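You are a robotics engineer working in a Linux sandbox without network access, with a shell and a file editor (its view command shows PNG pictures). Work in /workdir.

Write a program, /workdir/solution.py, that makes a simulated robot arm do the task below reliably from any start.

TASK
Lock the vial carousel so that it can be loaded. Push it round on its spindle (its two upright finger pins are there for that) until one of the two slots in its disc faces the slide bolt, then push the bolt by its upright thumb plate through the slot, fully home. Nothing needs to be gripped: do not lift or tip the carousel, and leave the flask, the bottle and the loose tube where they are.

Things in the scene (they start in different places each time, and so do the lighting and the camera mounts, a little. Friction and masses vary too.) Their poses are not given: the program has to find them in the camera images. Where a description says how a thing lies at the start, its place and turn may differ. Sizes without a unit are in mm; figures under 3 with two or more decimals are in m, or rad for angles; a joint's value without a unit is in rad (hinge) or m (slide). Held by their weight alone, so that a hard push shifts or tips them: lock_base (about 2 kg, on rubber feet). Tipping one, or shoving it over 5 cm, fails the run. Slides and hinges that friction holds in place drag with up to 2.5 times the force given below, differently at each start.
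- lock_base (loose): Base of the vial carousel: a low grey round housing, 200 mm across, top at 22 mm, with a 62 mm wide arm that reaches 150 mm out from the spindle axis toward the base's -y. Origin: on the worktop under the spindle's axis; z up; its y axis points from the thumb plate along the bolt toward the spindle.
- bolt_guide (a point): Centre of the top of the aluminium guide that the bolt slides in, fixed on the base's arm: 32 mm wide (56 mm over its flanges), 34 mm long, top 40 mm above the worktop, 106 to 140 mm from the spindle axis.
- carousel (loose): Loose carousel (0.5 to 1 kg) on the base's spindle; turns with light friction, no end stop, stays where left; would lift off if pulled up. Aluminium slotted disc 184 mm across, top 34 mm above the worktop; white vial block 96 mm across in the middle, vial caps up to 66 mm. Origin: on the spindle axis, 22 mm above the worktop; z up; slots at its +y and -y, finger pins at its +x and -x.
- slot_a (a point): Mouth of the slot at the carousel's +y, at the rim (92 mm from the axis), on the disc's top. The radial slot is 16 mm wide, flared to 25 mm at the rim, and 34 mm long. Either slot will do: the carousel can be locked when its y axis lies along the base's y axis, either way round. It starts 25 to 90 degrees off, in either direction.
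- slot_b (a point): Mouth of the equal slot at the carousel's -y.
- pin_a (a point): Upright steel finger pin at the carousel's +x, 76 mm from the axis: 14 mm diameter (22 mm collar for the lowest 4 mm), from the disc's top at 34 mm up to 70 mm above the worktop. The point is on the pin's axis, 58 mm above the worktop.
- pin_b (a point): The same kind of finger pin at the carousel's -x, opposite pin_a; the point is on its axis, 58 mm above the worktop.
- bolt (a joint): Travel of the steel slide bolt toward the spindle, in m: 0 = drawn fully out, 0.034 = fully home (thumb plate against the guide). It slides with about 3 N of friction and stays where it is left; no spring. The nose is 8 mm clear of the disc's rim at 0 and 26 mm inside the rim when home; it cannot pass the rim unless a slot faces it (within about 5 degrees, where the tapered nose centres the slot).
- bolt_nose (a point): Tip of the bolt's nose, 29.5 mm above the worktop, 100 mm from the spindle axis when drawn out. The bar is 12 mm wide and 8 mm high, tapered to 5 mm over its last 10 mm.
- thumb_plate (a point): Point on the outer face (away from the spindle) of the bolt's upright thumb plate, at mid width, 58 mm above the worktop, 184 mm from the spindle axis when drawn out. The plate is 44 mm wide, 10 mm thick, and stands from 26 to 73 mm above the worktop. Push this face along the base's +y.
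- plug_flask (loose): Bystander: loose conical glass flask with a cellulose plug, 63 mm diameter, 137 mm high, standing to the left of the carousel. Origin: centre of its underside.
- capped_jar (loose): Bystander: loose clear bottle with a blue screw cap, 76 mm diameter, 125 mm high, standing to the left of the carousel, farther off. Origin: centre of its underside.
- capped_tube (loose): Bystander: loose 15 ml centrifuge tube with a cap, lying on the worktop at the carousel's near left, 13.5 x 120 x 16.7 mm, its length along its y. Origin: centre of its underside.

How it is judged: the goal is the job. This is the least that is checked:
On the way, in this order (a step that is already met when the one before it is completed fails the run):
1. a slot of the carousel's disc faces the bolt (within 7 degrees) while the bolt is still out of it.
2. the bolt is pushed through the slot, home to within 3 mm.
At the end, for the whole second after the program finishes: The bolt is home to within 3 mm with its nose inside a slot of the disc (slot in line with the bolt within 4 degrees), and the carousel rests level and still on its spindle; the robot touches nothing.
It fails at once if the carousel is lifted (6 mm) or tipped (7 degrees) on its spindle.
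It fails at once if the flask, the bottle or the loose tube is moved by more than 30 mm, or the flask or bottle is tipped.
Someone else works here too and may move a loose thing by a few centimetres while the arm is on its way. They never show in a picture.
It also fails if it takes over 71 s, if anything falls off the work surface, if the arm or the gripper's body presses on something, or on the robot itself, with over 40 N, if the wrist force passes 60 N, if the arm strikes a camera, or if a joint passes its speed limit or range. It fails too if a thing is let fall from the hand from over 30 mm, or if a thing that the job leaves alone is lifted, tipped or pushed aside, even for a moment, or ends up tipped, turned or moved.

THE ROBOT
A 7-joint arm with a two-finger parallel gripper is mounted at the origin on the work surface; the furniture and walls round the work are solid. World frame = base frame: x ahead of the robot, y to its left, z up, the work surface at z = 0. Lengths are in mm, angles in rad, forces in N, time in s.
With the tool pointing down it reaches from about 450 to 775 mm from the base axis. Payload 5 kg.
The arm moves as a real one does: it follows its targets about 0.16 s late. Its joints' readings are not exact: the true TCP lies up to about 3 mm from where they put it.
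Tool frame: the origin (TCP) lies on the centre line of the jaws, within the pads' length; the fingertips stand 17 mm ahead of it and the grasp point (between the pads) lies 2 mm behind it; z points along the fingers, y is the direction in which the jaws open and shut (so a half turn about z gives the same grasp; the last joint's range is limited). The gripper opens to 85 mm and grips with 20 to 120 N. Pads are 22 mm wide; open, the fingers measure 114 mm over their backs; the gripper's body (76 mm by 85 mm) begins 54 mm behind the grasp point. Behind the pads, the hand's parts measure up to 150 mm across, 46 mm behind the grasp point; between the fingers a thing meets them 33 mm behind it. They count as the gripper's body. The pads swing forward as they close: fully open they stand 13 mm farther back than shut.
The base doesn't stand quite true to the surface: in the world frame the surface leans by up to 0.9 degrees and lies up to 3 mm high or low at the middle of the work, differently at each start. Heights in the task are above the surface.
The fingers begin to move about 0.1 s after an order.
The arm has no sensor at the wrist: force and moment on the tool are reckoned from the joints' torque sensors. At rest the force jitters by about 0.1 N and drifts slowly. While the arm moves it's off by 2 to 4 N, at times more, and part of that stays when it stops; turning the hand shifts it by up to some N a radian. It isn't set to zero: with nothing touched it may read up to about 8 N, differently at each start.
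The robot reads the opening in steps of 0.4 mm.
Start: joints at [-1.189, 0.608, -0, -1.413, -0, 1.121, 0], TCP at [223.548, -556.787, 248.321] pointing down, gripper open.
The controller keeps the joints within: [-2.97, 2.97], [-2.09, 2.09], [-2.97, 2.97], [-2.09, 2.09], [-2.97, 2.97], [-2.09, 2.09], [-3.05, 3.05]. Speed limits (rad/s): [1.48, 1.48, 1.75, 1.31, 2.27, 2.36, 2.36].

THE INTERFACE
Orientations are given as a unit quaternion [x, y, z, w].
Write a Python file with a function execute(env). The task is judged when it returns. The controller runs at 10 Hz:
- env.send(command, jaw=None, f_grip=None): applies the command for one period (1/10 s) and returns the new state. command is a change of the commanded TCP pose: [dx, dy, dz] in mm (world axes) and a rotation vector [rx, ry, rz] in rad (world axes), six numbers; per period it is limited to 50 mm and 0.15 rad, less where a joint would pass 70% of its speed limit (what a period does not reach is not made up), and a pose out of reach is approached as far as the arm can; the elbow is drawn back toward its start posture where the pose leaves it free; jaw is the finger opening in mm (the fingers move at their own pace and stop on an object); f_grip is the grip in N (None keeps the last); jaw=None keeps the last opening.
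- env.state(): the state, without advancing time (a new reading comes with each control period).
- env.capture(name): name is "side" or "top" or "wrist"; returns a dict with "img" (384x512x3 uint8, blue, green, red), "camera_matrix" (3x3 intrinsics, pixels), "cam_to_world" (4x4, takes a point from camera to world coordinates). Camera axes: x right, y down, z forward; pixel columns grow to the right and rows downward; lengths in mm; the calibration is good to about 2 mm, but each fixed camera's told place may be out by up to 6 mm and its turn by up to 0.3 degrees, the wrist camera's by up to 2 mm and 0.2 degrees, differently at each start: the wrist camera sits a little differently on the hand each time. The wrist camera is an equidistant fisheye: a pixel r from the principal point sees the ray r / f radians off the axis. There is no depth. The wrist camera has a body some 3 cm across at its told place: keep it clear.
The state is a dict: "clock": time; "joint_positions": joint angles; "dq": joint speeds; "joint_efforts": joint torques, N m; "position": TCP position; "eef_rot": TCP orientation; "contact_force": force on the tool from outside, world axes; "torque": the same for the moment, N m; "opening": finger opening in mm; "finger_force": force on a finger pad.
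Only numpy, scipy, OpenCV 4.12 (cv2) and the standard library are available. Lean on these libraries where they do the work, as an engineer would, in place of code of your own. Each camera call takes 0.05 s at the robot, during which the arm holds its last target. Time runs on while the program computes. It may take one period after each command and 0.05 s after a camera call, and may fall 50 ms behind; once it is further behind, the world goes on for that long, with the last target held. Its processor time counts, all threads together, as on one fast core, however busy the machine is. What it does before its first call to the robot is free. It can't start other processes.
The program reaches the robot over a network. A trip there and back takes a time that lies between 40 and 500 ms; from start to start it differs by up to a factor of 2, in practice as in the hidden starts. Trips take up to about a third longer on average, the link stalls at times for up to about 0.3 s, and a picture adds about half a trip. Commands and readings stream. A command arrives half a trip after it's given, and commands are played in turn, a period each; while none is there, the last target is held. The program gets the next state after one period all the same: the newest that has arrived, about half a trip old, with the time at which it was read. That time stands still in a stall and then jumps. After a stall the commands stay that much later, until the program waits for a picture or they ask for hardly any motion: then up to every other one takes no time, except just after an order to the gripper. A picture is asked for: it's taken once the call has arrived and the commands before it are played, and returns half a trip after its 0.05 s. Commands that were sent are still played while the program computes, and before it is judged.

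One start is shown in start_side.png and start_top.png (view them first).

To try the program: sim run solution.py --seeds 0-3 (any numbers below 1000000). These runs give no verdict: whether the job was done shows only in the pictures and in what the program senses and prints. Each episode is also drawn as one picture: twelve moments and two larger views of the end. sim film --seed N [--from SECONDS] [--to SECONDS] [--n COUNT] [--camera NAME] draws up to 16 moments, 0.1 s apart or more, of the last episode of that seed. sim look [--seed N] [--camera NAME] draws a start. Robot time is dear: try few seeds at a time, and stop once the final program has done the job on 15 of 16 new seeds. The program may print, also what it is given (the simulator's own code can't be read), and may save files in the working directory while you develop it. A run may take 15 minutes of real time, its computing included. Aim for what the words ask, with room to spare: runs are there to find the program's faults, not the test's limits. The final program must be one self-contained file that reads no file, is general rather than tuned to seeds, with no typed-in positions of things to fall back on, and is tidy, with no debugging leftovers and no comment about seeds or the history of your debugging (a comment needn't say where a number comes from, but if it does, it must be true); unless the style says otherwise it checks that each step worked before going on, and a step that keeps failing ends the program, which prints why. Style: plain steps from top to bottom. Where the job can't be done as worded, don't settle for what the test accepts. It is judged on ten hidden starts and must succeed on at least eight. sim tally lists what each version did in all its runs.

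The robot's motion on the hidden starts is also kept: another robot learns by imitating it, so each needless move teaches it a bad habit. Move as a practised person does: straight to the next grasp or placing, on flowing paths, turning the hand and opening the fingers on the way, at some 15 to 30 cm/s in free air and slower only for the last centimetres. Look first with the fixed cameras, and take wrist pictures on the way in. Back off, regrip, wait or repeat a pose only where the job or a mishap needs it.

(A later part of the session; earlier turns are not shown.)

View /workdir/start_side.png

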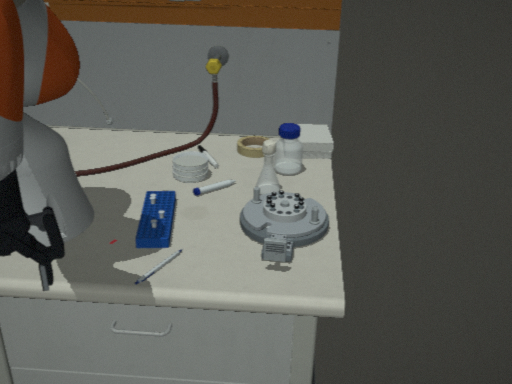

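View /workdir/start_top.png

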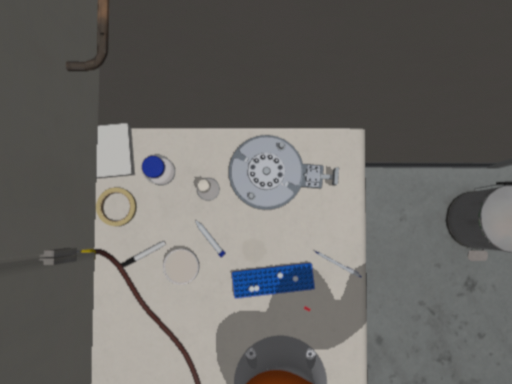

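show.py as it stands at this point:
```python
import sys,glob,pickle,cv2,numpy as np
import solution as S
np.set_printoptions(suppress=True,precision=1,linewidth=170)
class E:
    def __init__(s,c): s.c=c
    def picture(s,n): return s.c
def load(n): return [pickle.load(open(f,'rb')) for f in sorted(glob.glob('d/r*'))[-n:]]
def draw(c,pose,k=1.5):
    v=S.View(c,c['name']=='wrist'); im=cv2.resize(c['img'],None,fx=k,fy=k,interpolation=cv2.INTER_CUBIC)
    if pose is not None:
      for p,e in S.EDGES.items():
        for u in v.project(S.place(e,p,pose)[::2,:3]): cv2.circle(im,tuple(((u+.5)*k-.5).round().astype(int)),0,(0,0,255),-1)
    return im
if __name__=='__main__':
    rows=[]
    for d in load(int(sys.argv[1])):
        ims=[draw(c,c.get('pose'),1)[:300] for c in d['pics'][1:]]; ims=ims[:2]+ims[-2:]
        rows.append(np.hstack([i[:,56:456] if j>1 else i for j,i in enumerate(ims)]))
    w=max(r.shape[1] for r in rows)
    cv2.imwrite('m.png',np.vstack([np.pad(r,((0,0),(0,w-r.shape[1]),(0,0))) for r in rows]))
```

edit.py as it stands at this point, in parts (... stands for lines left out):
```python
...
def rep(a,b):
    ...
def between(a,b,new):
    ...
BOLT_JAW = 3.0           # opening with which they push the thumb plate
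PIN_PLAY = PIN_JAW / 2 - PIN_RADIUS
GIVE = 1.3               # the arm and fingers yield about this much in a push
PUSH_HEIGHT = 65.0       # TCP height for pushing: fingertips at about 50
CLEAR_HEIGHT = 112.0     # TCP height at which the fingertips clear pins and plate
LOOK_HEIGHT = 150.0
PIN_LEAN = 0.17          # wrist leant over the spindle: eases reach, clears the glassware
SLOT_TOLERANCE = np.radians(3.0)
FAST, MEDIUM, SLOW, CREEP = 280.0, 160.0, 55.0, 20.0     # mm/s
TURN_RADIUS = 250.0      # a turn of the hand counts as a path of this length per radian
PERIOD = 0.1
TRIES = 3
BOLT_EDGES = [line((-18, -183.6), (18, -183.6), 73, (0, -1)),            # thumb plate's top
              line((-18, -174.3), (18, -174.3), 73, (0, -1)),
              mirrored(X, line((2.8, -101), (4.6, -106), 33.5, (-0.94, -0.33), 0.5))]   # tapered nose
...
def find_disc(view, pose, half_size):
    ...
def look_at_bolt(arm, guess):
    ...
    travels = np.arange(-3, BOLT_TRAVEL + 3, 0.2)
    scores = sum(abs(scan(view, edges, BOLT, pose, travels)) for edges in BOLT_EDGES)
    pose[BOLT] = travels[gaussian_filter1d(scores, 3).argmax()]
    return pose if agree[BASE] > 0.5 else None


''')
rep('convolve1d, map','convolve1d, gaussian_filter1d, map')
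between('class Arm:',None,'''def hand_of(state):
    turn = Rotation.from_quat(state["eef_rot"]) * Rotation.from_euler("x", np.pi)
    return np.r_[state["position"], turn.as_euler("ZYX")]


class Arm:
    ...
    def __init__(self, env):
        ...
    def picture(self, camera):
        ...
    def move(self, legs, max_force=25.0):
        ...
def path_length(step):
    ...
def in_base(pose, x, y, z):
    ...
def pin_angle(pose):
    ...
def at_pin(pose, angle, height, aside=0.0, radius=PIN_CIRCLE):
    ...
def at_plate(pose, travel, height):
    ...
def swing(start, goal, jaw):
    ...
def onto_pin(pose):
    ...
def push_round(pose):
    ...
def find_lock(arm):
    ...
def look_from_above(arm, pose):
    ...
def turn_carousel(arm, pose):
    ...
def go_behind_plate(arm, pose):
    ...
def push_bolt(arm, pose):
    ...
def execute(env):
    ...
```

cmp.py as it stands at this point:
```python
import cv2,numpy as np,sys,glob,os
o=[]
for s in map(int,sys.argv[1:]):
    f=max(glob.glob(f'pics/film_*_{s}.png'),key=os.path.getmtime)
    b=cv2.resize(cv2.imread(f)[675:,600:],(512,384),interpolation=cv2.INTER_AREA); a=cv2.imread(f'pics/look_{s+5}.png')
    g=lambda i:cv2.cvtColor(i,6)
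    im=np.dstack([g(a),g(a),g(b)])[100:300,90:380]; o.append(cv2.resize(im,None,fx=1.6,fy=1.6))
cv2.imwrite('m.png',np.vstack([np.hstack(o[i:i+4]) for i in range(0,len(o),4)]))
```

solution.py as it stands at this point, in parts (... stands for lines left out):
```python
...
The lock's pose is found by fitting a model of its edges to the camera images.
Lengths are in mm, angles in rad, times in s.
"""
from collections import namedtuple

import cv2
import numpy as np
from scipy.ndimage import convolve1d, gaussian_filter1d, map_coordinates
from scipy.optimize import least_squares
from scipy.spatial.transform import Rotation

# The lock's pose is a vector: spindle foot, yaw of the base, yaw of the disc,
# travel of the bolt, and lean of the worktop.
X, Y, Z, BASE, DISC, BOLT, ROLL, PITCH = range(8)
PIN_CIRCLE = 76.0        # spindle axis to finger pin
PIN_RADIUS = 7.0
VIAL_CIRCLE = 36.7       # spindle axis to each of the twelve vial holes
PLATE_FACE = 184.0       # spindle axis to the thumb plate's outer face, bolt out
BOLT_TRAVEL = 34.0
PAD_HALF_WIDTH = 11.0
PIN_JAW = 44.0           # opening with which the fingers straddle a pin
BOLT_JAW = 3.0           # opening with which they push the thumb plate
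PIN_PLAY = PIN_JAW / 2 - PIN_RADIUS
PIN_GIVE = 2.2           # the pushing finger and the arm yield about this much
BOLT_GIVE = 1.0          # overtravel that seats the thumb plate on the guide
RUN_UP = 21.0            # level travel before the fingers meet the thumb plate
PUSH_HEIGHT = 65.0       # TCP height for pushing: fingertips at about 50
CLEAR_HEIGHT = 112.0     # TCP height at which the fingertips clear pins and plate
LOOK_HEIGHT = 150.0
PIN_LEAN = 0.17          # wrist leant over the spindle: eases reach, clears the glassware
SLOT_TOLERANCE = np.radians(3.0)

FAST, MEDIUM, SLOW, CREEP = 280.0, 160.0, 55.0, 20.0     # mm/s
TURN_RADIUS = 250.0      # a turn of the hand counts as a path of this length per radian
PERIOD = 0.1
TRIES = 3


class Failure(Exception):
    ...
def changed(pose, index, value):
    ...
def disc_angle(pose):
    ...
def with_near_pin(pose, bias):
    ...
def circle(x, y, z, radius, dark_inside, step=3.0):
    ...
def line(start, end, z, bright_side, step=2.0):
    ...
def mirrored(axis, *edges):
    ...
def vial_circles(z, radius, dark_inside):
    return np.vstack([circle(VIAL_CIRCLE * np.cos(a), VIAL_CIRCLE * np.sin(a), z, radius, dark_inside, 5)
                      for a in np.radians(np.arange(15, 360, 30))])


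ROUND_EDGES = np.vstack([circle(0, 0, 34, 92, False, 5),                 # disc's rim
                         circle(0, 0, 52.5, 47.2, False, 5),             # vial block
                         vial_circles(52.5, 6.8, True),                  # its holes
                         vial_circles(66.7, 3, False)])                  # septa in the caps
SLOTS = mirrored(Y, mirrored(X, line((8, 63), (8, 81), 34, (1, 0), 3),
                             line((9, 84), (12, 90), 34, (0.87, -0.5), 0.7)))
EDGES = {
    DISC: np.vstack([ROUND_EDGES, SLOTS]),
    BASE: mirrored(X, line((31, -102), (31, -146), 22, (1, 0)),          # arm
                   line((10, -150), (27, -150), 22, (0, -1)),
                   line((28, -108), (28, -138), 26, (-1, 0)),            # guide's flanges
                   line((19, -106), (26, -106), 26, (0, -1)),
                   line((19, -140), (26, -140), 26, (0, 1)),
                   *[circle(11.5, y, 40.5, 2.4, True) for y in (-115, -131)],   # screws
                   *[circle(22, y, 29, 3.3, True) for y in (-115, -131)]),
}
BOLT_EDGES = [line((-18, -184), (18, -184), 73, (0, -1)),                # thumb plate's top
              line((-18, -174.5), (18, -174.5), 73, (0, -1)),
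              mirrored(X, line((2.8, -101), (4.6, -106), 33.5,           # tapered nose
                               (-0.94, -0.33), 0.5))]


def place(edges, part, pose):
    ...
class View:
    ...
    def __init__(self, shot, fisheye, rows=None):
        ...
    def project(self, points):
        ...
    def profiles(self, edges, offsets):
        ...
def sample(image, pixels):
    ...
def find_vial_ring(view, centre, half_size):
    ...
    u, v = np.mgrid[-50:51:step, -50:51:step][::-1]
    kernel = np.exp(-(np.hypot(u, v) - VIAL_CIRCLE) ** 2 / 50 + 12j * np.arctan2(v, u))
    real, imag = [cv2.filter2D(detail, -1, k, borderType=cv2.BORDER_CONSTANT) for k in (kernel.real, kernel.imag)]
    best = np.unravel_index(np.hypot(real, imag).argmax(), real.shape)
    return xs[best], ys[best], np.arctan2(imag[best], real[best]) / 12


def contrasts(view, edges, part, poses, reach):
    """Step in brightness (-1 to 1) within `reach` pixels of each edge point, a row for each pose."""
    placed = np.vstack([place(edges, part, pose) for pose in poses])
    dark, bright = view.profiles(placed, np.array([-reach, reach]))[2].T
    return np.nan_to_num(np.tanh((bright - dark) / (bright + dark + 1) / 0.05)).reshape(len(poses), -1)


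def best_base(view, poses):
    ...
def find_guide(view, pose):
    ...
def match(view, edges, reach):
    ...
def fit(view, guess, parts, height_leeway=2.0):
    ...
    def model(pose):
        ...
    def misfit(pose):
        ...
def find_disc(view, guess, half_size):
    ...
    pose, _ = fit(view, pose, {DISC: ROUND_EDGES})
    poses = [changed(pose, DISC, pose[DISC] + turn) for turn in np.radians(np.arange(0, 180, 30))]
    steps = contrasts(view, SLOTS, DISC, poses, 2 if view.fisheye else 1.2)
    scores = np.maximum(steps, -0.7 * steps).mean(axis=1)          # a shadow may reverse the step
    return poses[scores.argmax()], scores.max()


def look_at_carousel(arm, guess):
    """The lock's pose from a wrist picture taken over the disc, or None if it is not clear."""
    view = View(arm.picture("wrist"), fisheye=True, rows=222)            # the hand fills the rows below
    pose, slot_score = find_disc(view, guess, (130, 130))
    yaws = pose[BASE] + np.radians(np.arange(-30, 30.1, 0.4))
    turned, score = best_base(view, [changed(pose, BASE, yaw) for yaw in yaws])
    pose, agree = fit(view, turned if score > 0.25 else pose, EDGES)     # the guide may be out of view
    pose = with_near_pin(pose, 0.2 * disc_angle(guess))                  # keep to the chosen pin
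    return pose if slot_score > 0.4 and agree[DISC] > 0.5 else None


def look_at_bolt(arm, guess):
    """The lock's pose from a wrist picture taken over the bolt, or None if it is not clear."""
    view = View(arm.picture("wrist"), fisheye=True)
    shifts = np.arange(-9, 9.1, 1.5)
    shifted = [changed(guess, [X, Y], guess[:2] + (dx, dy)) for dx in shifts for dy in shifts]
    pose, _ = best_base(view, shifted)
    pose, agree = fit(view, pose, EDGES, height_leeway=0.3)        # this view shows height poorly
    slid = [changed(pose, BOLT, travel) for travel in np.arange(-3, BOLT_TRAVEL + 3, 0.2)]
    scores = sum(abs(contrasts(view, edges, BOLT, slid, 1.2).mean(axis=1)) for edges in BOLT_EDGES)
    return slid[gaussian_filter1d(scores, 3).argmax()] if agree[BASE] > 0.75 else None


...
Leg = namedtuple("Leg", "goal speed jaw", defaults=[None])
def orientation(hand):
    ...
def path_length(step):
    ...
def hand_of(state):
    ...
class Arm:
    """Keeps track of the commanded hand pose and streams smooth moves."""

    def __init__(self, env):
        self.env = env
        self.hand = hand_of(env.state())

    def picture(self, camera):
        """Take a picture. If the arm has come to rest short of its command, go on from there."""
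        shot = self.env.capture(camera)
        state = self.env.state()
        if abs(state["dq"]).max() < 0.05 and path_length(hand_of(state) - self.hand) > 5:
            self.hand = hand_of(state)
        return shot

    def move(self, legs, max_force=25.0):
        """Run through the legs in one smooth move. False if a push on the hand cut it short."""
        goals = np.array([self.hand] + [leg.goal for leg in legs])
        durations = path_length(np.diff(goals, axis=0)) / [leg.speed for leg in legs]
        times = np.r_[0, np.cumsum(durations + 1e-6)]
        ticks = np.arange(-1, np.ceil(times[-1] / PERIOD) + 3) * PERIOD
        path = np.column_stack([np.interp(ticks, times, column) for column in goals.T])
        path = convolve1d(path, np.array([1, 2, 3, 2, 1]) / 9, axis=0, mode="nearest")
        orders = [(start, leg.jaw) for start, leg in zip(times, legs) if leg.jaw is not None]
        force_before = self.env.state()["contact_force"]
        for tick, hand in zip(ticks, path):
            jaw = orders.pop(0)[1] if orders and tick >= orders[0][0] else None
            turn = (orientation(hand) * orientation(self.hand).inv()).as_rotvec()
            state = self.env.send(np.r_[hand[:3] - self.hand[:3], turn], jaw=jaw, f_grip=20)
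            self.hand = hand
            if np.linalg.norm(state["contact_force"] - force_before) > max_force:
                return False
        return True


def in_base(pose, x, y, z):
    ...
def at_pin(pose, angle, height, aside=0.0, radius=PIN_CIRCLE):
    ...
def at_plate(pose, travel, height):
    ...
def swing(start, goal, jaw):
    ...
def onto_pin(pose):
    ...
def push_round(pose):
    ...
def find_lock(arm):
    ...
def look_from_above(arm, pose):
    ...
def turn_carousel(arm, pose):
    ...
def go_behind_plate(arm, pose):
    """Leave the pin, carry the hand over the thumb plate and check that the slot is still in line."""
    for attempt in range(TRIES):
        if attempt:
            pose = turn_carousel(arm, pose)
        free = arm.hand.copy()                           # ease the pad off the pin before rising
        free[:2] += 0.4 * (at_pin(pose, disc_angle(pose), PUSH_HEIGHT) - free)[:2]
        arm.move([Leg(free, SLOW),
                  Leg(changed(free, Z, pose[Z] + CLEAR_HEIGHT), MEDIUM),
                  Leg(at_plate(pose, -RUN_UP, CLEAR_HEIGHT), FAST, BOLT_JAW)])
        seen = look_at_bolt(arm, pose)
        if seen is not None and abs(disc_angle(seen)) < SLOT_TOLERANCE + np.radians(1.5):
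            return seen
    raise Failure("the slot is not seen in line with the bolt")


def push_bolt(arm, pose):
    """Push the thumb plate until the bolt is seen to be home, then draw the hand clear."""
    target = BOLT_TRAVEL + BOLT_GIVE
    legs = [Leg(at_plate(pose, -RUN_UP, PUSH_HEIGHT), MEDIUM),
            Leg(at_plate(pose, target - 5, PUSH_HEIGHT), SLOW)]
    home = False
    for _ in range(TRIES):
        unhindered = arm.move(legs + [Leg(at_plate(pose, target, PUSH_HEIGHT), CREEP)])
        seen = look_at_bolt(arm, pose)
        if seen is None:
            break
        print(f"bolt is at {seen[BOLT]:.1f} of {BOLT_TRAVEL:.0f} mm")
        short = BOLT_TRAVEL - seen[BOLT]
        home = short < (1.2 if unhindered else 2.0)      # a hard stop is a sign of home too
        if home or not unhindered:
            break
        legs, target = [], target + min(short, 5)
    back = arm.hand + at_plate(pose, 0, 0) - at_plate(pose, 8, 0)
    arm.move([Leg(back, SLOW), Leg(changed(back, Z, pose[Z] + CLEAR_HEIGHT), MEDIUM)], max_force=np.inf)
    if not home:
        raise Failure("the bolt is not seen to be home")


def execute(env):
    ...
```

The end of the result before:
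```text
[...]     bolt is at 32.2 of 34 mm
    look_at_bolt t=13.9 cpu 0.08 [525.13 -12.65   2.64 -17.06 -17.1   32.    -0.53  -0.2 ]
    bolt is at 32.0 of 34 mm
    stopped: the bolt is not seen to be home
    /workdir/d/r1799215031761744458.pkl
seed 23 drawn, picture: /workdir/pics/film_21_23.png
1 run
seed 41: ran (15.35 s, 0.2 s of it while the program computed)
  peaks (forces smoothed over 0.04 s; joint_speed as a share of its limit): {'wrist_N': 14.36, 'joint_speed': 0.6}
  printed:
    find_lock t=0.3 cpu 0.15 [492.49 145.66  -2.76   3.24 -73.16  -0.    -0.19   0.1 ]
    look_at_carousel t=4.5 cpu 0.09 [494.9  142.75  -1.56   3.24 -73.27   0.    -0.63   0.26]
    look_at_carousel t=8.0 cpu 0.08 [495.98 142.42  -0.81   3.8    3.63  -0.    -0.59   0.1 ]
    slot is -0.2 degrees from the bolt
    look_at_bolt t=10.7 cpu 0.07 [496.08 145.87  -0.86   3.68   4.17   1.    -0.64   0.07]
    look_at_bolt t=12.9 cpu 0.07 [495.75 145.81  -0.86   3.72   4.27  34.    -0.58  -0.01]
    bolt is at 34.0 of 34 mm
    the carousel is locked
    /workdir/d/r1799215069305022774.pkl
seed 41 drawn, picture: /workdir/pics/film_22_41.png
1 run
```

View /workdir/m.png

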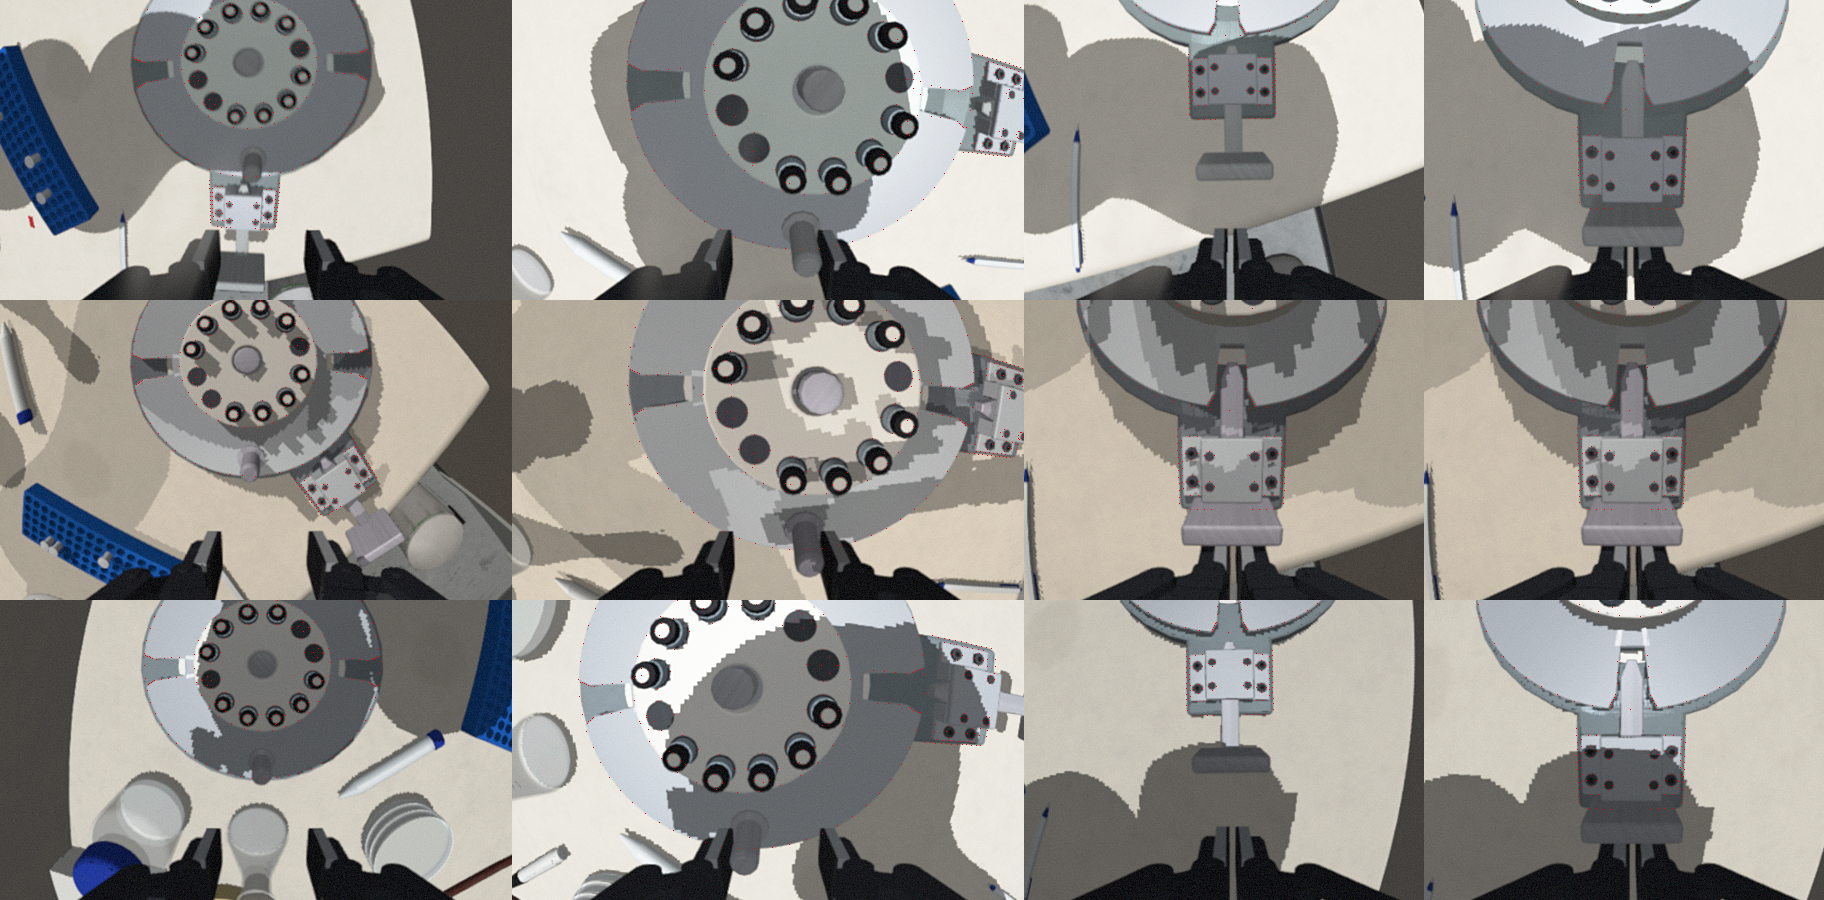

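```bash
cd /workdir; cat > t11.py <<'E'
from show import *
np.set_printoptions(precision=2)
def rv(c,pose,z,y0,y1,s=1/5):
    v=S.View(c,True); x,y=np.meshgrid(np.arange(-25,25,s),np.arange(y0,y1,-s)); e=np.c_[x.ravel(),y.ravel(),np.full(x.size,z),np.zeros((x.size,3))]
    m=v.project(S.place(e,S.BASE,pose)[:,:3]).reshape(*x.shape,2).astype('f4'); im=cv2.convertScaleAbs(cv2.remap(c['img'],m,None,cv2.INTER_CUBIC),alpha=1.3)
    for yy in ((-150,-140) if z>50 else (-66,-76)): cv2.line(im,(0,int((y0-yy)/s)),(60,int((y0-yy)/s)),(0,0,255))
    return im
o=[]
for d in load(16):
    P=[c for c in d['pics'] if c.get('fn')=='look_at_bolt' and c['pose'] is not None and c['pose'][5]>20]
    c=P[0]; p=S.look_at_bolt(E(c),c['guess']); v=S.View(c,True); t=np.arange(29,37,.1); r=[]
    for e in S.BOLT_EDGES:
        pl=np.vstack([S.place(e,S.BOLT,S.changed(p,S.BOLT,x)) for x in t]); a,b=v.profiles(pl,np.array([-.7,.7]))[2].T
        s=((b-a)/(a+b)).reshape(len(t),-1).mean(1); j=abs(s).argmax(); r+= [t[j],s[j]]
    F=np.array([s['contact_force'] for _,s in d['log']]); u=np.array([-np.sin(p[3]),np.cos(p[3]),0]); i=c['i']
    print('%.1f'%p[5],np.array(r),'F',(-(np.r_[F[i-8:i:2],[c['s']['contact_force']],F[i:i+1]]-F[i-16])@u).round(1))
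    o.append(np.vstack([rv(c,p,33.5,-55,-90),rv(c,p,73,-120,-160)]))
cv2.imwrite('m.png',np.vstack([np.hstack(o[:8]),np.hstack(o[8:])]))
E
python3 t11.py
```

View /workdir/m.png

```text
33.4 [33.8  -0.11 34.    0.09 32.4   0.08] F [ 0.7  6.6  6.6  6.2 19.2 19.2]
33.2 [33.5  -0.09 33.8   0.02 32.6   0.08] F [ 2.2  4.9  4.6  4.3 14.7 14.5]
33.2 [33.6  -0.16 33.9   0.1  33.    0.1 ] F [ 1.1  8.3  7.7  6.7 20.9 20.9]
33.6 [33.5  -0.15 33.7   0.11 32.8   0.1 ] F [1.  3.8 4.6 4.8 9.5 9.7]
33.6 [33.7  -0.16 34.2   0.12 32.8   0.14] F [ 1.6  6.5  6.8  6.5 12.6 12.6]
34.2 [34.   -0.09 34.5   0.11 33.9   0.11] F [ 0.5  4.7  4.8  4.9 16.8 17.1]
33.8 [33.6  -0.11 34.    0.03 33.6   0.09] F [ 1.4  5.   5.6  4.3 17.3 17.3]
33.4 [33.   -0.15 33.6   0.08 33.    0.13] F [ 0.3  6.6  5.4  5.8 14.6 15. ]
33.6 [33.3  -0.1  33.9   0.04 33.2   0.07] F [1.4 8.8 8.6 8.1 8.8 8.4]
33.8 [33.2  -0.15 33.7   0.09 31.7   0.17] F [-0.6  8.9  8.5  8.7  9.1  9.1]
33.2 [33.3  -0.11 33.6   0.04 33.    0.08] F [ 2.4  4.5  5.4  6.7 20.2 20. ]
30.4 [30.1  -0.04 30.5   0.04 30.3   0.06] F [0.4 6.7 6.5 5.3 5.6 5.4]
34.0 [34.1  -0.08 34.3   0.09 33.7   0.1 ] F [ 1.4  8.5  6.9  7.9 13.9 14.2]
33.4 [33.4  -0.14 33.9   0.06 32.8   0.07] F [ 1.8  6.8  6.8  6.9 15.3 15. ]
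32.0 [33.4  -0.09 33.9   0.06 32.7   0.1 ] F [ 0.9  6.9  6.1  6.2 14.  14. ]
34.0 [33.9  -0.13 34.4   0.03 33.4   0.1 ] F [ 0.6  5.1  3.7  3.7 15.2 15.3]
```

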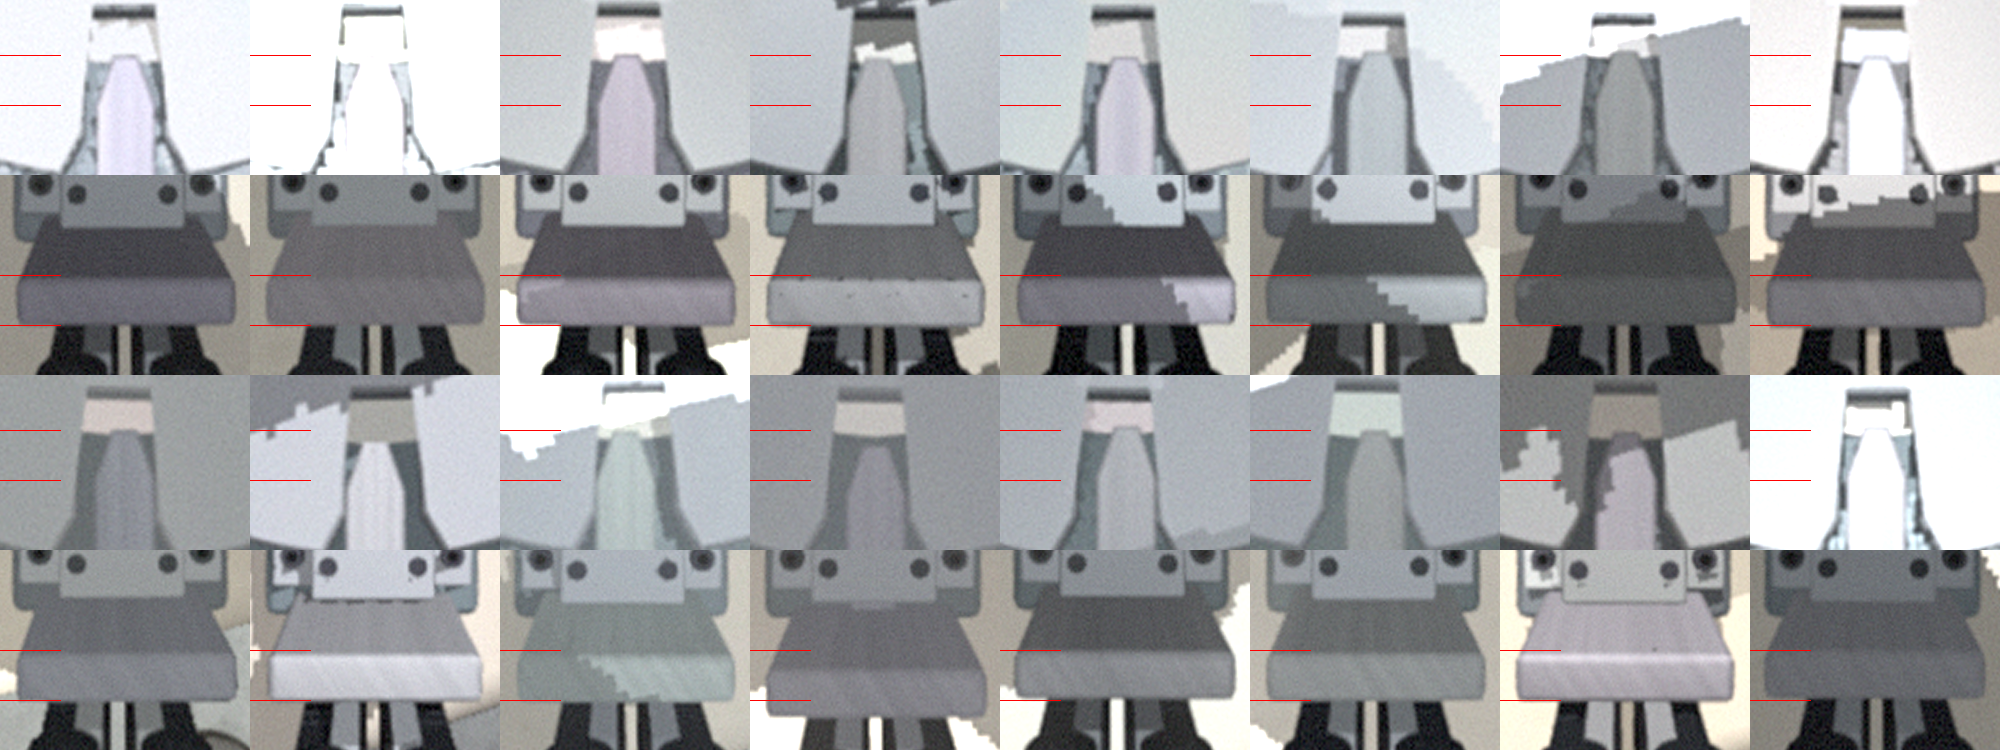

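```bash
cd /workdir; python3 - <<'E'
s=open('solution.py').read()
def rep(a,b):
    global s
    assert s.count(a)==1,a
    s=s.replace(a,b)
def between(a,b,new):
    global s
    i=s.index(a); j=s.index(b,i); s=s[:i]+new+s[j:]
rep('(-18, -184), (18, -184)','(-18, -184.4), (18, -184.4)')
rep('73, (0, -1)),                # thumb','73, (0, -1)),            # thumb')
rep('line((2.8, -101), (4.6, -106), 33.5,           # tap','line((2.8, -101.8), (4.6, -106.8), 33.5,       # tap')
rep('def contrasts(view, edges, part, poses, reach):','def contrasts(view, edges, part, poses, reach, clear_step=0.05):')
rep('(bright + dark + 1) / 0.05))','(bright + dark + 1) / clear_step))')
between('    slid = [changed','\n\n\n','''    return changed(pose, BOLT, find_travel(view, pose)) if agree[BASE] > 0.75 else None''')
rep('def look_at_carousel','''def find_travel(view, pose):
    """The bolt's travel: roughly where its edges show together, then the median of their own peaks."""
    def steps(travels, reach, clear_step):
        poses = [changed(pose, BOLT, travel) for travel in travels]
        return abs(np.array([contrasts(view, edges, BOLT, poses, reach, clear_step).mean(axis=1)
                             for edges in BOLT_EDGES]))

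    coarse = np.arange(-2, BOLT_TRAVEL + 2, 0.5)
    fine = coarse[steps(coarse, 1.2, 0.05).sum(axis=0).argmax()] + np.arange(-2.5, 2.6, 0.1)
    return np.median(fine[steps(fine, 0.7, 1.0).argmax(axis=1)])


def look_at_carousel''')
rep('convolve1d, gaussian_filter1d, map','convolve1d, map')
rep('SLOT_TOLERANCE = np.radians(3.0)\n','SLOT_TOLERANCE = np.radians(3.0)\nSEATED_FORCE = 11.5      # N, more than the bolt\'s friction takes\n')
rep('force_before = self.env.state()["contact_force"]','force_before = self.force()')
rep('''    def picture(self''','''    def force(self):
        return self.env.state()["contact_force"]

    def picture(self''')
between('    home = False\n','        legs, target = []','''    unloaded, home = arm.force(), False
    for _ in range(TRIES):
        arm.move(legs + [Leg(at_plate(pose, target, PUSH_HEIGHT), CREEP)])
        seen = look_at_bolt(arm, pose)
        if seen is None:
            break
        push = (unloaded - arm.force())[:2] @ [-np.sin(pose[BASE]), np.cos(pose[BASE])]
        print(f"bolt is at {seen[BOLT]:.1f} of {BOLT_TRAVEL:.0f} mm, pushed with {push:.0f} N")
        short, stopped = BOLT_TRAVEL - seen[BOLT], push > SEATED_FORCE
        home = short < (2.0 if stopped else 0.8)
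        if home or stopped:
            break
''')
open('solution.py','w').write(s)
E
cat > t12.py <<'E'
from show import *
for d in load(19):
    print([ (lambda p:None if p is None else round(float(p[5]),1))(S.look_at_bolt(E(c),c['guess'])) for c in d['pics'] if c.get('fn')=='look_at_bolt'])
E
python3 t12.py; sim run solution.py --seeds 23
```

```text
[2.2, 33.2]
[1.7, 33.4]
[1.0, 33.0]
[2.7, 34.0]
[1.9, 33.8]
[0.4, 33.9]
[1.1, 33.7]
[2.2, 34.1]
[0.5, 34.5]
[2.5, 34.0]
[1.2, 33.6]
[1.7, 33.9]
[3.2, 33.7]
[2.7, 2.5, 33.7]
[1.7, 30.5, 34.5]
[1.6, 34.5]
[1.0, 33.8]
[2.5, 33.8, 34.1, 33.9]
[1.5, 34.3]
seed 23: ran (14.41 s, 0.12 s of it while the program computed)
  peaks (forces smoothed over 0.04 s; joint_speed as a share of its limit): {'wrist_N': 13.68, 'joint_speed': 0.59}
  printed:
    slot is +0.2 degrees from the bolt
    bolt is at 33.8 of 34 mm, pushed with 14 N
    the carousel is locked
seed 23 drawn, picture: /workdir/pics/film_23_23.png
1 run
```

```bash
cd /workdir; sim run solution.py --seeds 1000-1007 | grep -v drawn
```

```text
seed 1000: ran (13.97 s, 0.18 s of it while the program computed)
  peaks (forces smoothed over 0.04 s; joint_speed as a share of its limit): {'wrist_N': 12.4, 'joint_speed': 0.58}
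  printed:
    slot is -0.1 degrees from the bolt
    bolt is at 34.5 of 34 mm, pushed with 14 N
    the carousel is locked
seed 1001: ran (14.14 s, 0.07 s of it while the program computed)
  peaks (forces smoothed over 0.04 s; joint_speed as a share of its limit): {'wrist_N': 9.54, 'joint_speed': 0.59}
  printed:
    slot is +1.3 degrees from the bolt
    bolt is at 33.8 of 34 mm, pushed with 11 N
    the carousel is locked
seed 1002: ran (13.98 s, 0.08 s of it while the program computed)
  peaks (forces smoothed over 0.04 s; joint_speed as a share of its limit): {'wrist_N': 14.61, 'joint_speed': 0.59}
  printed:
    slot is -0.9 degrees from the bolt
    bolt is at 34.3 of 34 mm, pushed with 15 N
    the carousel is locked
seed 1003: ran (14.98 s, 0.13 s of it while the program computed)
  peaks (forces smoothed over 0.04 s; joint_speed as a share of its limit): {'wrist_N': 7.03, 'joint_speed': 0.59}
  printed:
    slot is -1.3 degrees from the bolt
    bolt is at 33.5 of 34 mm, pushed with 9 N
    the carousel is locked
seed 1004: ran (14.57 s, 0.18 s of it while the program computed)
  peaks (forces smoothed over 0.04 s; joint_speed as a share of its limit): {'wrist_N': 8.84, 'joint_speed': 0.57}
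  printed:
    slot is +0.3 degrees from the bolt
    bolt is at 33.4 of 34 mm, pushed with 9 N
    the carousel is locked
seed 1005: ran (16.93 s, 0.07 s of it while the program computed)
  peaks (forces smoothed over 0.04 s; joint_speed as a share of its limit): {'wrist_N': 13.99, 'joint_speed': 0.57}
  printed:
    slot is -3.7 degrees from the bolt
    slot is +0.2 degrees from the bolt
    bolt is at 34.2 of 34 mm, pushed with 15 N
    the carousel is locked
seed 1006: ran (14.61 s, 0.07 s of it while the program computed)
  peaks (forces smoothed over 0.04 s; joint_speed as a share of its limit): {'wrist_N': 19.03, 'joint_speed': 0.58}
  printed:
    slot is -1.8 degrees from the bolt
    bolt is at 33.9 of 34 mm, pushed with 19 N
    the carousel is locked
seed 1007: ran (13.37 s, 0.13 s of it while the program computed)
  peaks (forces smoothed over 0.04 s; joint_speed as a share of its limit): {'wrist_N': 15.96, 'joint_speed': 0.61}
  printed:
    slot is -2.0 degrees from the bolt
    bolt is at 33.6 of 34 mm, pushed with 16 N
    the carousel is locked
8 run
```

```bash
cd /workdir; sim run solution.py --seeds 1008-1015 | grep -v drawn
```

```text
seed 1008: ran (12.63 s, 0.07 s of it while the program computed)
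  peaks (forces smoothed over 0.04 s; joint_speed as a share of its limit): {'wrist_N': 11.52, 'joint_speed': 0.58}
  printed:
    slot is -0.7 degrees from the bolt
    bolt is at 34.1 of 34 mm, pushed with 13 N
    the carousel is locked
seed 1009: ran (14.54 s, 0.12 s of it while the program computed)
  peaks (forces smoothed over 0.04 s; joint_speed as a share of its limit): {'wrist_N': 13.7, 'joint_speed': 0.58}
  printed:
    slot is -0.2 degrees from the bolt
    bolt is at 34.0 of 34 mm, pushed with 13 N
    the carousel is locked
seed 1010: ran (14.66 s, 0.17 s of it while the program computed)
  peaks (forces smoothed over 0.04 s; joint_speed as a share of its limit): {'wrist_N': 13.56, 'joint_speed': 0.56}
  printed:
    slot is -0.8 degrees from the bolt
    bolt is at 33.8 of 34 mm, pushed with 14 N
    the carousel is locked
seed 1011: ran (14.33 s, 0.09 s of it while the program computed)
  peaks (forces smoothed over 0.04 s; joint_speed as a share of its limit): {'wrist_N': 12.76, 'joint_speed': 0.59}
  printed:
    slot is -0.7 degrees from the bolt
    bolt is at 34.4 of 34 mm, pushed with 13 N
    the carousel is locked
seed 1012: ran (13.08 s, 0.07 s of it while the program computed)
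  peaks (forces smoothed over 0.04 s; joint_speed as a share of its limit): {'wrist_N': 10.0, 'joint_speed': 0.59}
  printed:
    slot is -1.0 degrees from the bolt
    bolt is at 33.2 of 34 mm, pushed with 11 N
    the carousel is locked
seed 1013: ran (14.51 s, 0.07 s of it while the program computed)
  peaks (forces smoothed over 0.04 s; joint_speed as a share of its limit): {'wrist_N': 17.15, 'joint_speed': 0.57}
  printed:
    slot is -1.0 degrees from the bolt
    bolt is at 33.6 of 34 mm, pushed with 15 N
    the carousel is locked
seed 1014: ran (14.57 s, 0.19 s of it while the program computed)
  peaks (forces smoothed over 0.04 s; joint_speed as a share of its limit): {'wrist_N': 6.78, 'joint_speed': 0.58}
  printed:
    slot is -1.7 degrees from the bolt
    bolt is at 33.3 of 34 mm, pushed with 6 N
    the carousel is locked
seed 1015: ran (14.72 s, 0.14 s of it while the program computed)
  peaks (forces smoothed over 0.04 s; joint_speed as a share of its limit): {'wrist_N': 16.12, 'joint_speed': 0.59}
  printed:
    slot is -0.5 degrees from the bolt
    bolt is at 34.4 of 34 mm, pushed with 17 N
    the carousel is locked
8 run
```

```bash
cd /workdir; cat > fin.py <<'E'
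import cv2,numpy as np,glob,os,subprocess
o=[];w=[]
for s in range(1000,1016):
    f=cv2.imread(max(glob.glob(f'pics/film_*_{s}.png'),key=os.path.getmtime))
    w.append(cv2.resize(f[675:945,170:440],None,fx=1.5,fy=1.5,interpolation=cv2.INTER_CUBIC))
    a=cv2.imread(subprocess.run(f'sim look --seed {s} --camera top',shell=True,capture_output=True,text=True).stdout.split()[-1])
    b=cv2.resize(f[675:,600:],(512,384),interpolation=cv2.INTER_AREA); b=np.roll(b,(-2,2),(0,1))
    g=lambda i:(lambda x:np.clip(x*170./np.median(x[150:280,130:250]),0,255).astype('u1'))(cv2.cvtColor(i,6))
    o.append(cv2.resize(np.dstack([g(a),g(a),g(b)])[100:300,90:380],None,fx=1.6,fy=1.6))
for n,l in(('m.png',w),('m2.png',o)): cv2.imwrite(n,np.vstack([np.hstack(l[i:i+4]) for i in range(0,16,4)]))
E
python3 fin.py; sim tally; sed -n '/^def push_bolt/,$p' solution.py
```

View /workdir/m.png

View /workdir/m2.png

```text
version 1, probe.py: 2 runs, on seeds 0-1; peak wrist force 0 N, highest fall 0 mm, largest shift of a thing to be left alone 0 mm
version 2, probe2.py: 1 runs, on seeds 1; peak wrist force 1 N, highest fall 0 mm, largest shift of a thing to be left alone 0 mm
version 3, dbg.py: 16 runs, on seeds 0-11,19,23,41; peak wrist force 23 N, highest fall 0 mm, largest shift of a thing to be left alone 0 mm
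version 4, inj1.py: 1 runs, on seeds 13; peak wrist force 22 N, highest fall 0 mm, largest shift of a thing to be left alone 0 mm
version 5, inj2.py: 1 runs, on seeds 14; peak wrist force 18 N, highest fall 0 mm, largest shift of a thing to be left alone 0 mm
version 6, inj3.py: 1 runs, on seeds 15; peak wrist force 14 N, highest fall 0 mm, largest shift of a thing to be left alone 0 mm
version 7, solution.py as it stands: 17 runs, on seeds 23,1000-1015; peak wrist force 19 N, highest fall 0 mm, largest shift of a thing to be left alone 0 mm
def push_bolt(arm, pose):
    """Push the thumb plate until the bolt is seen to be home, then draw the hand clear."""
    target = BOLT_TRAVEL + BOLT_GIVE
    legs = [Leg(at_plate(pose, -RUN_UP, PUSH_HEIGHT), MEDIUM),
            Leg(at_plate(pose, target - 5, PUSH_HEIGHT), SLOW)]
    unloaded, home = arm.force(), False
    for _ in range(TRIES):
        arm.move(legs + [Leg(at_plate(pose, target, PUSH_HEIGHT), CREEP)])
        seen = look_at_bolt(arm, pose)
        if seen is None:
            break
        push = (unloaded - arm.force())[:2] @ [-np.sin(pose[BASE]), np.cos(pose[BASE])]
        print(f"bolt is at {seen[BOLT]:.1f} of {BOLT_TRAVEL:.0f} mm, pushed with {push:.0f} N")
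        short, stopped = BOLT_TRAVEL - seen[BOLT], push > SEATED_FORCE
        home = short < (2.0 if stopped else 0.8)
        if home or stopped:
            break
        legs, target = [], target + min(short, 5)
    back = arm.hand + at_plate(pose, 0, 0) - at_plate(pose, 8, 0)
    arm.move([Leg(back, SLOW), Leg(changed(back, Z, pose[Z] + CLEAR_HEIGHT), MEDIUM)], max_force=np.inf)
    if not home:
        raise Failure("the bolt is not seen to be home")


def execute(env):
    arm = Arm(env)
    try:
        pose = find_lock(arm)
        pose = turn_carousel(arm, pose)
        pose = go_behind_plate(arm, pose)
        push_bolt(arm, pose)
        print("the carousel is locked")
    except Failure as failure:
        print("stopped:", failure)
```

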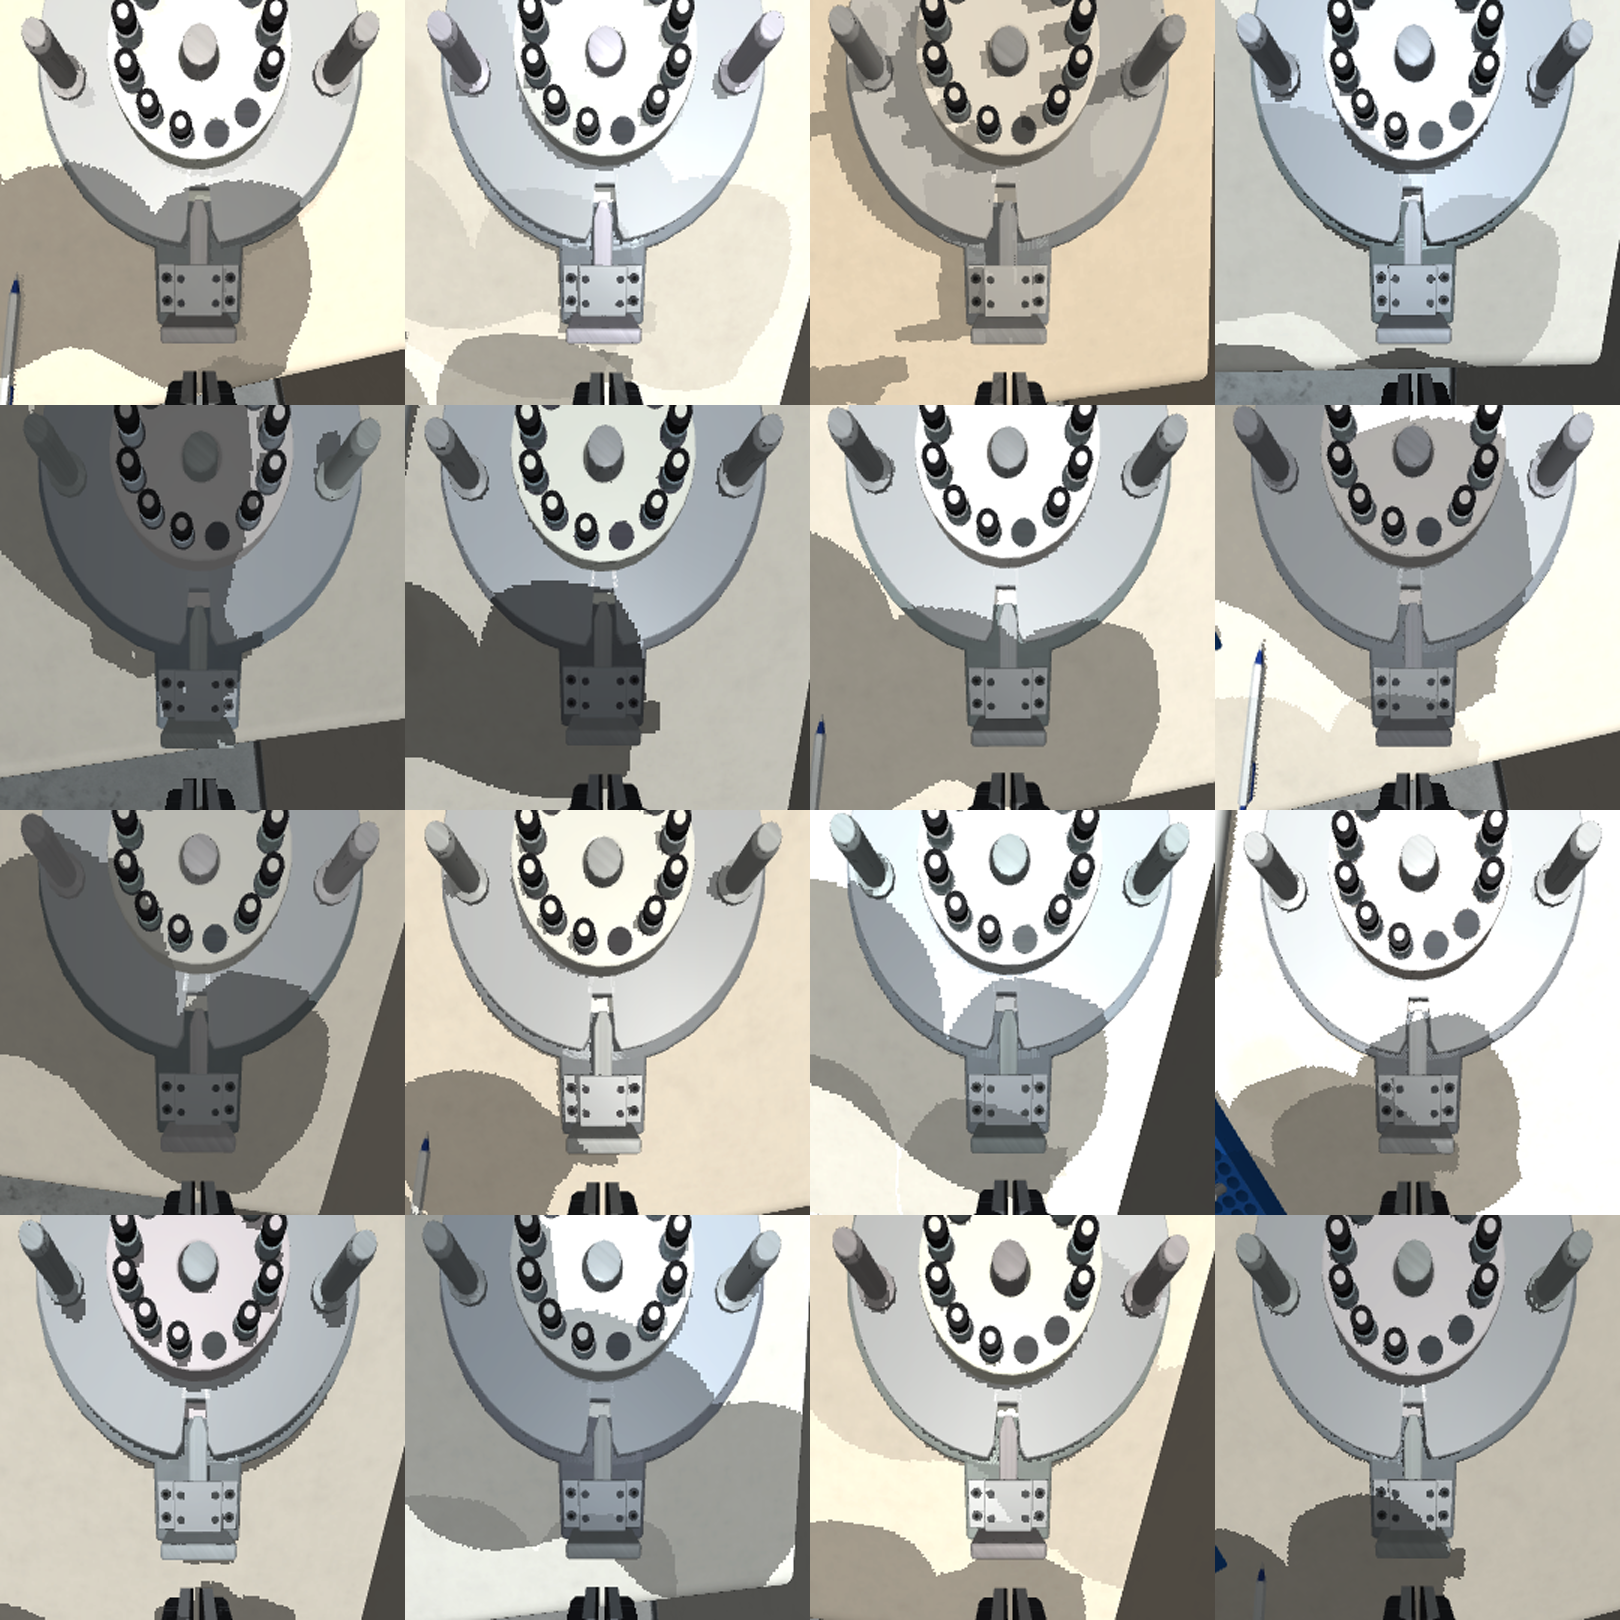

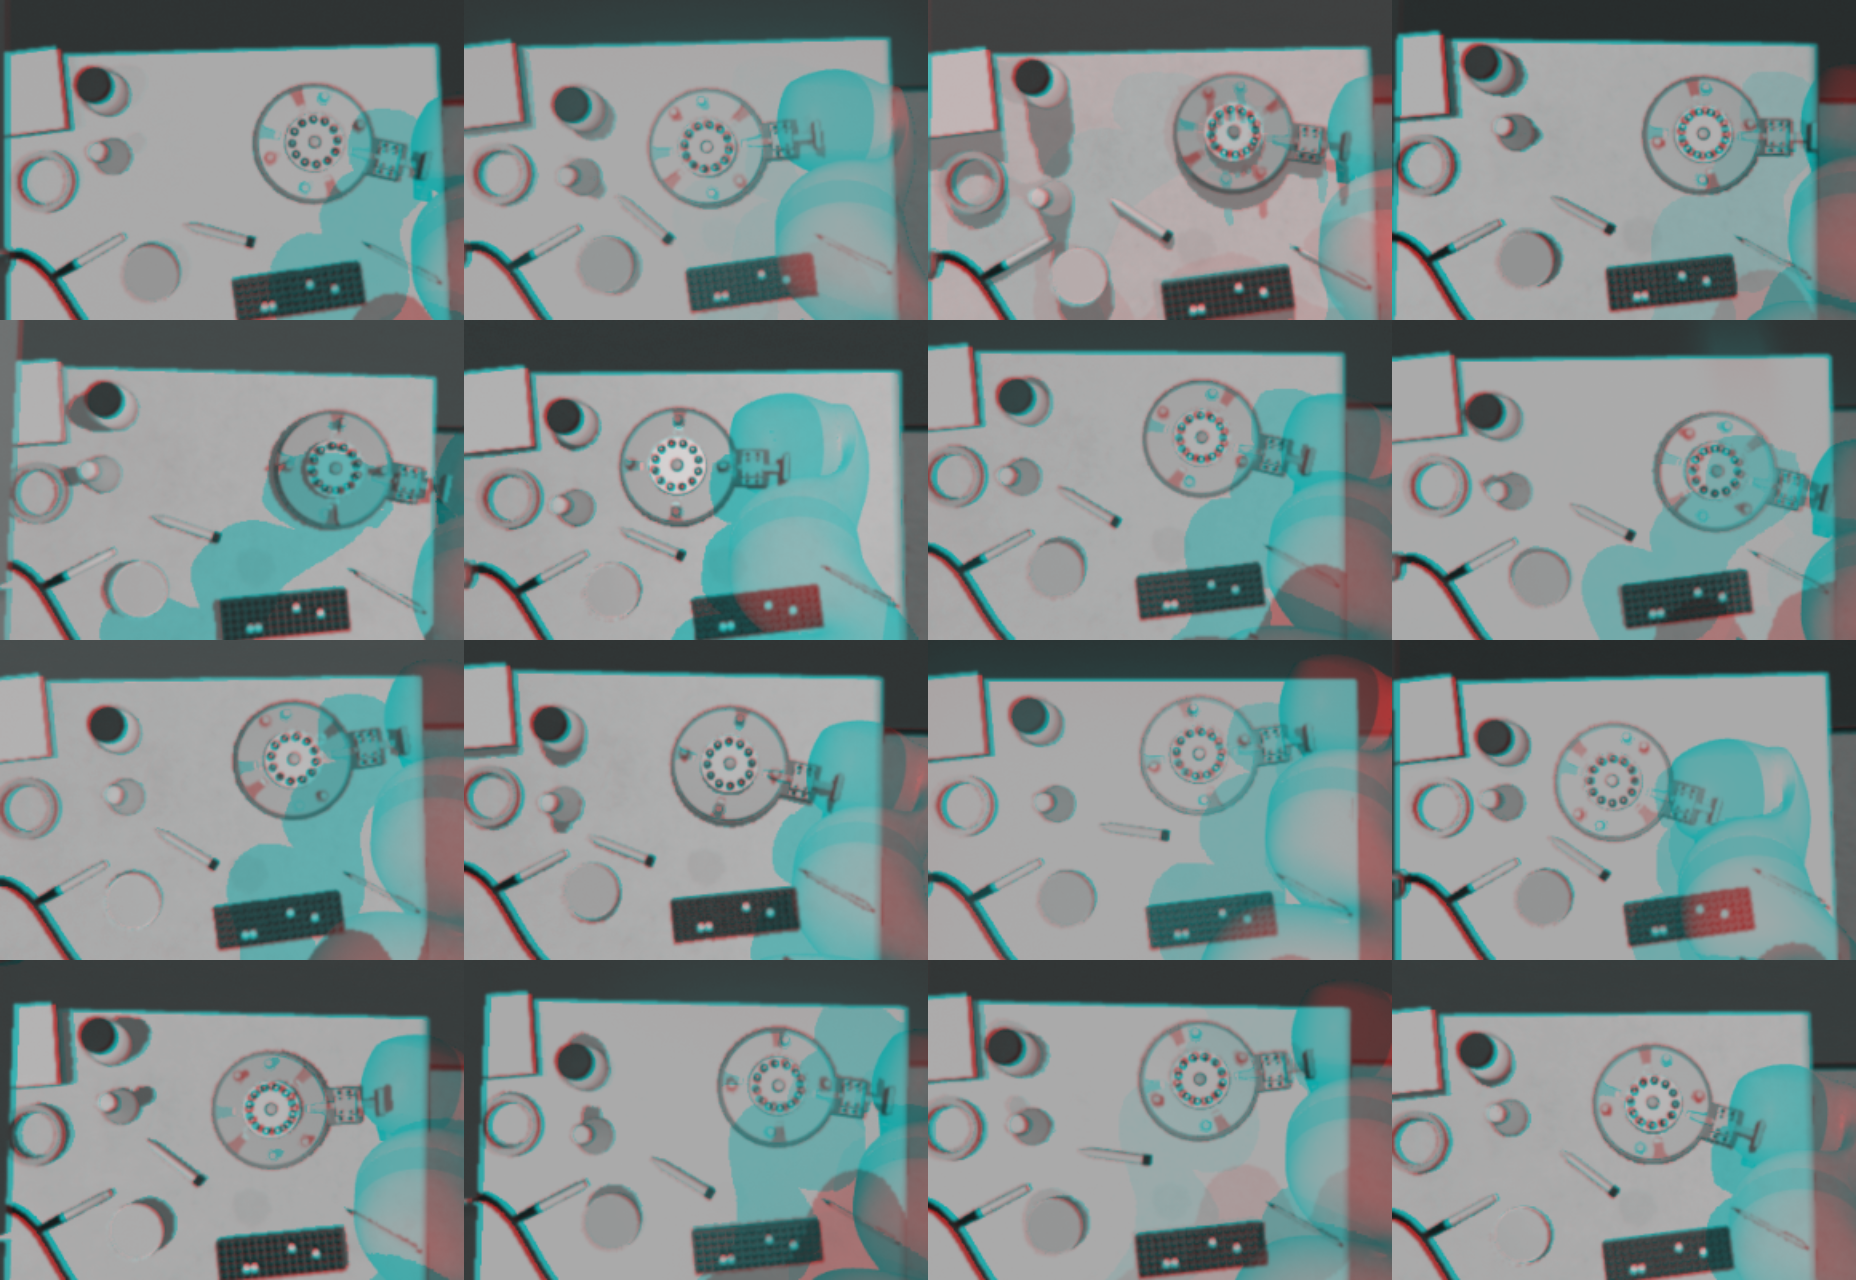

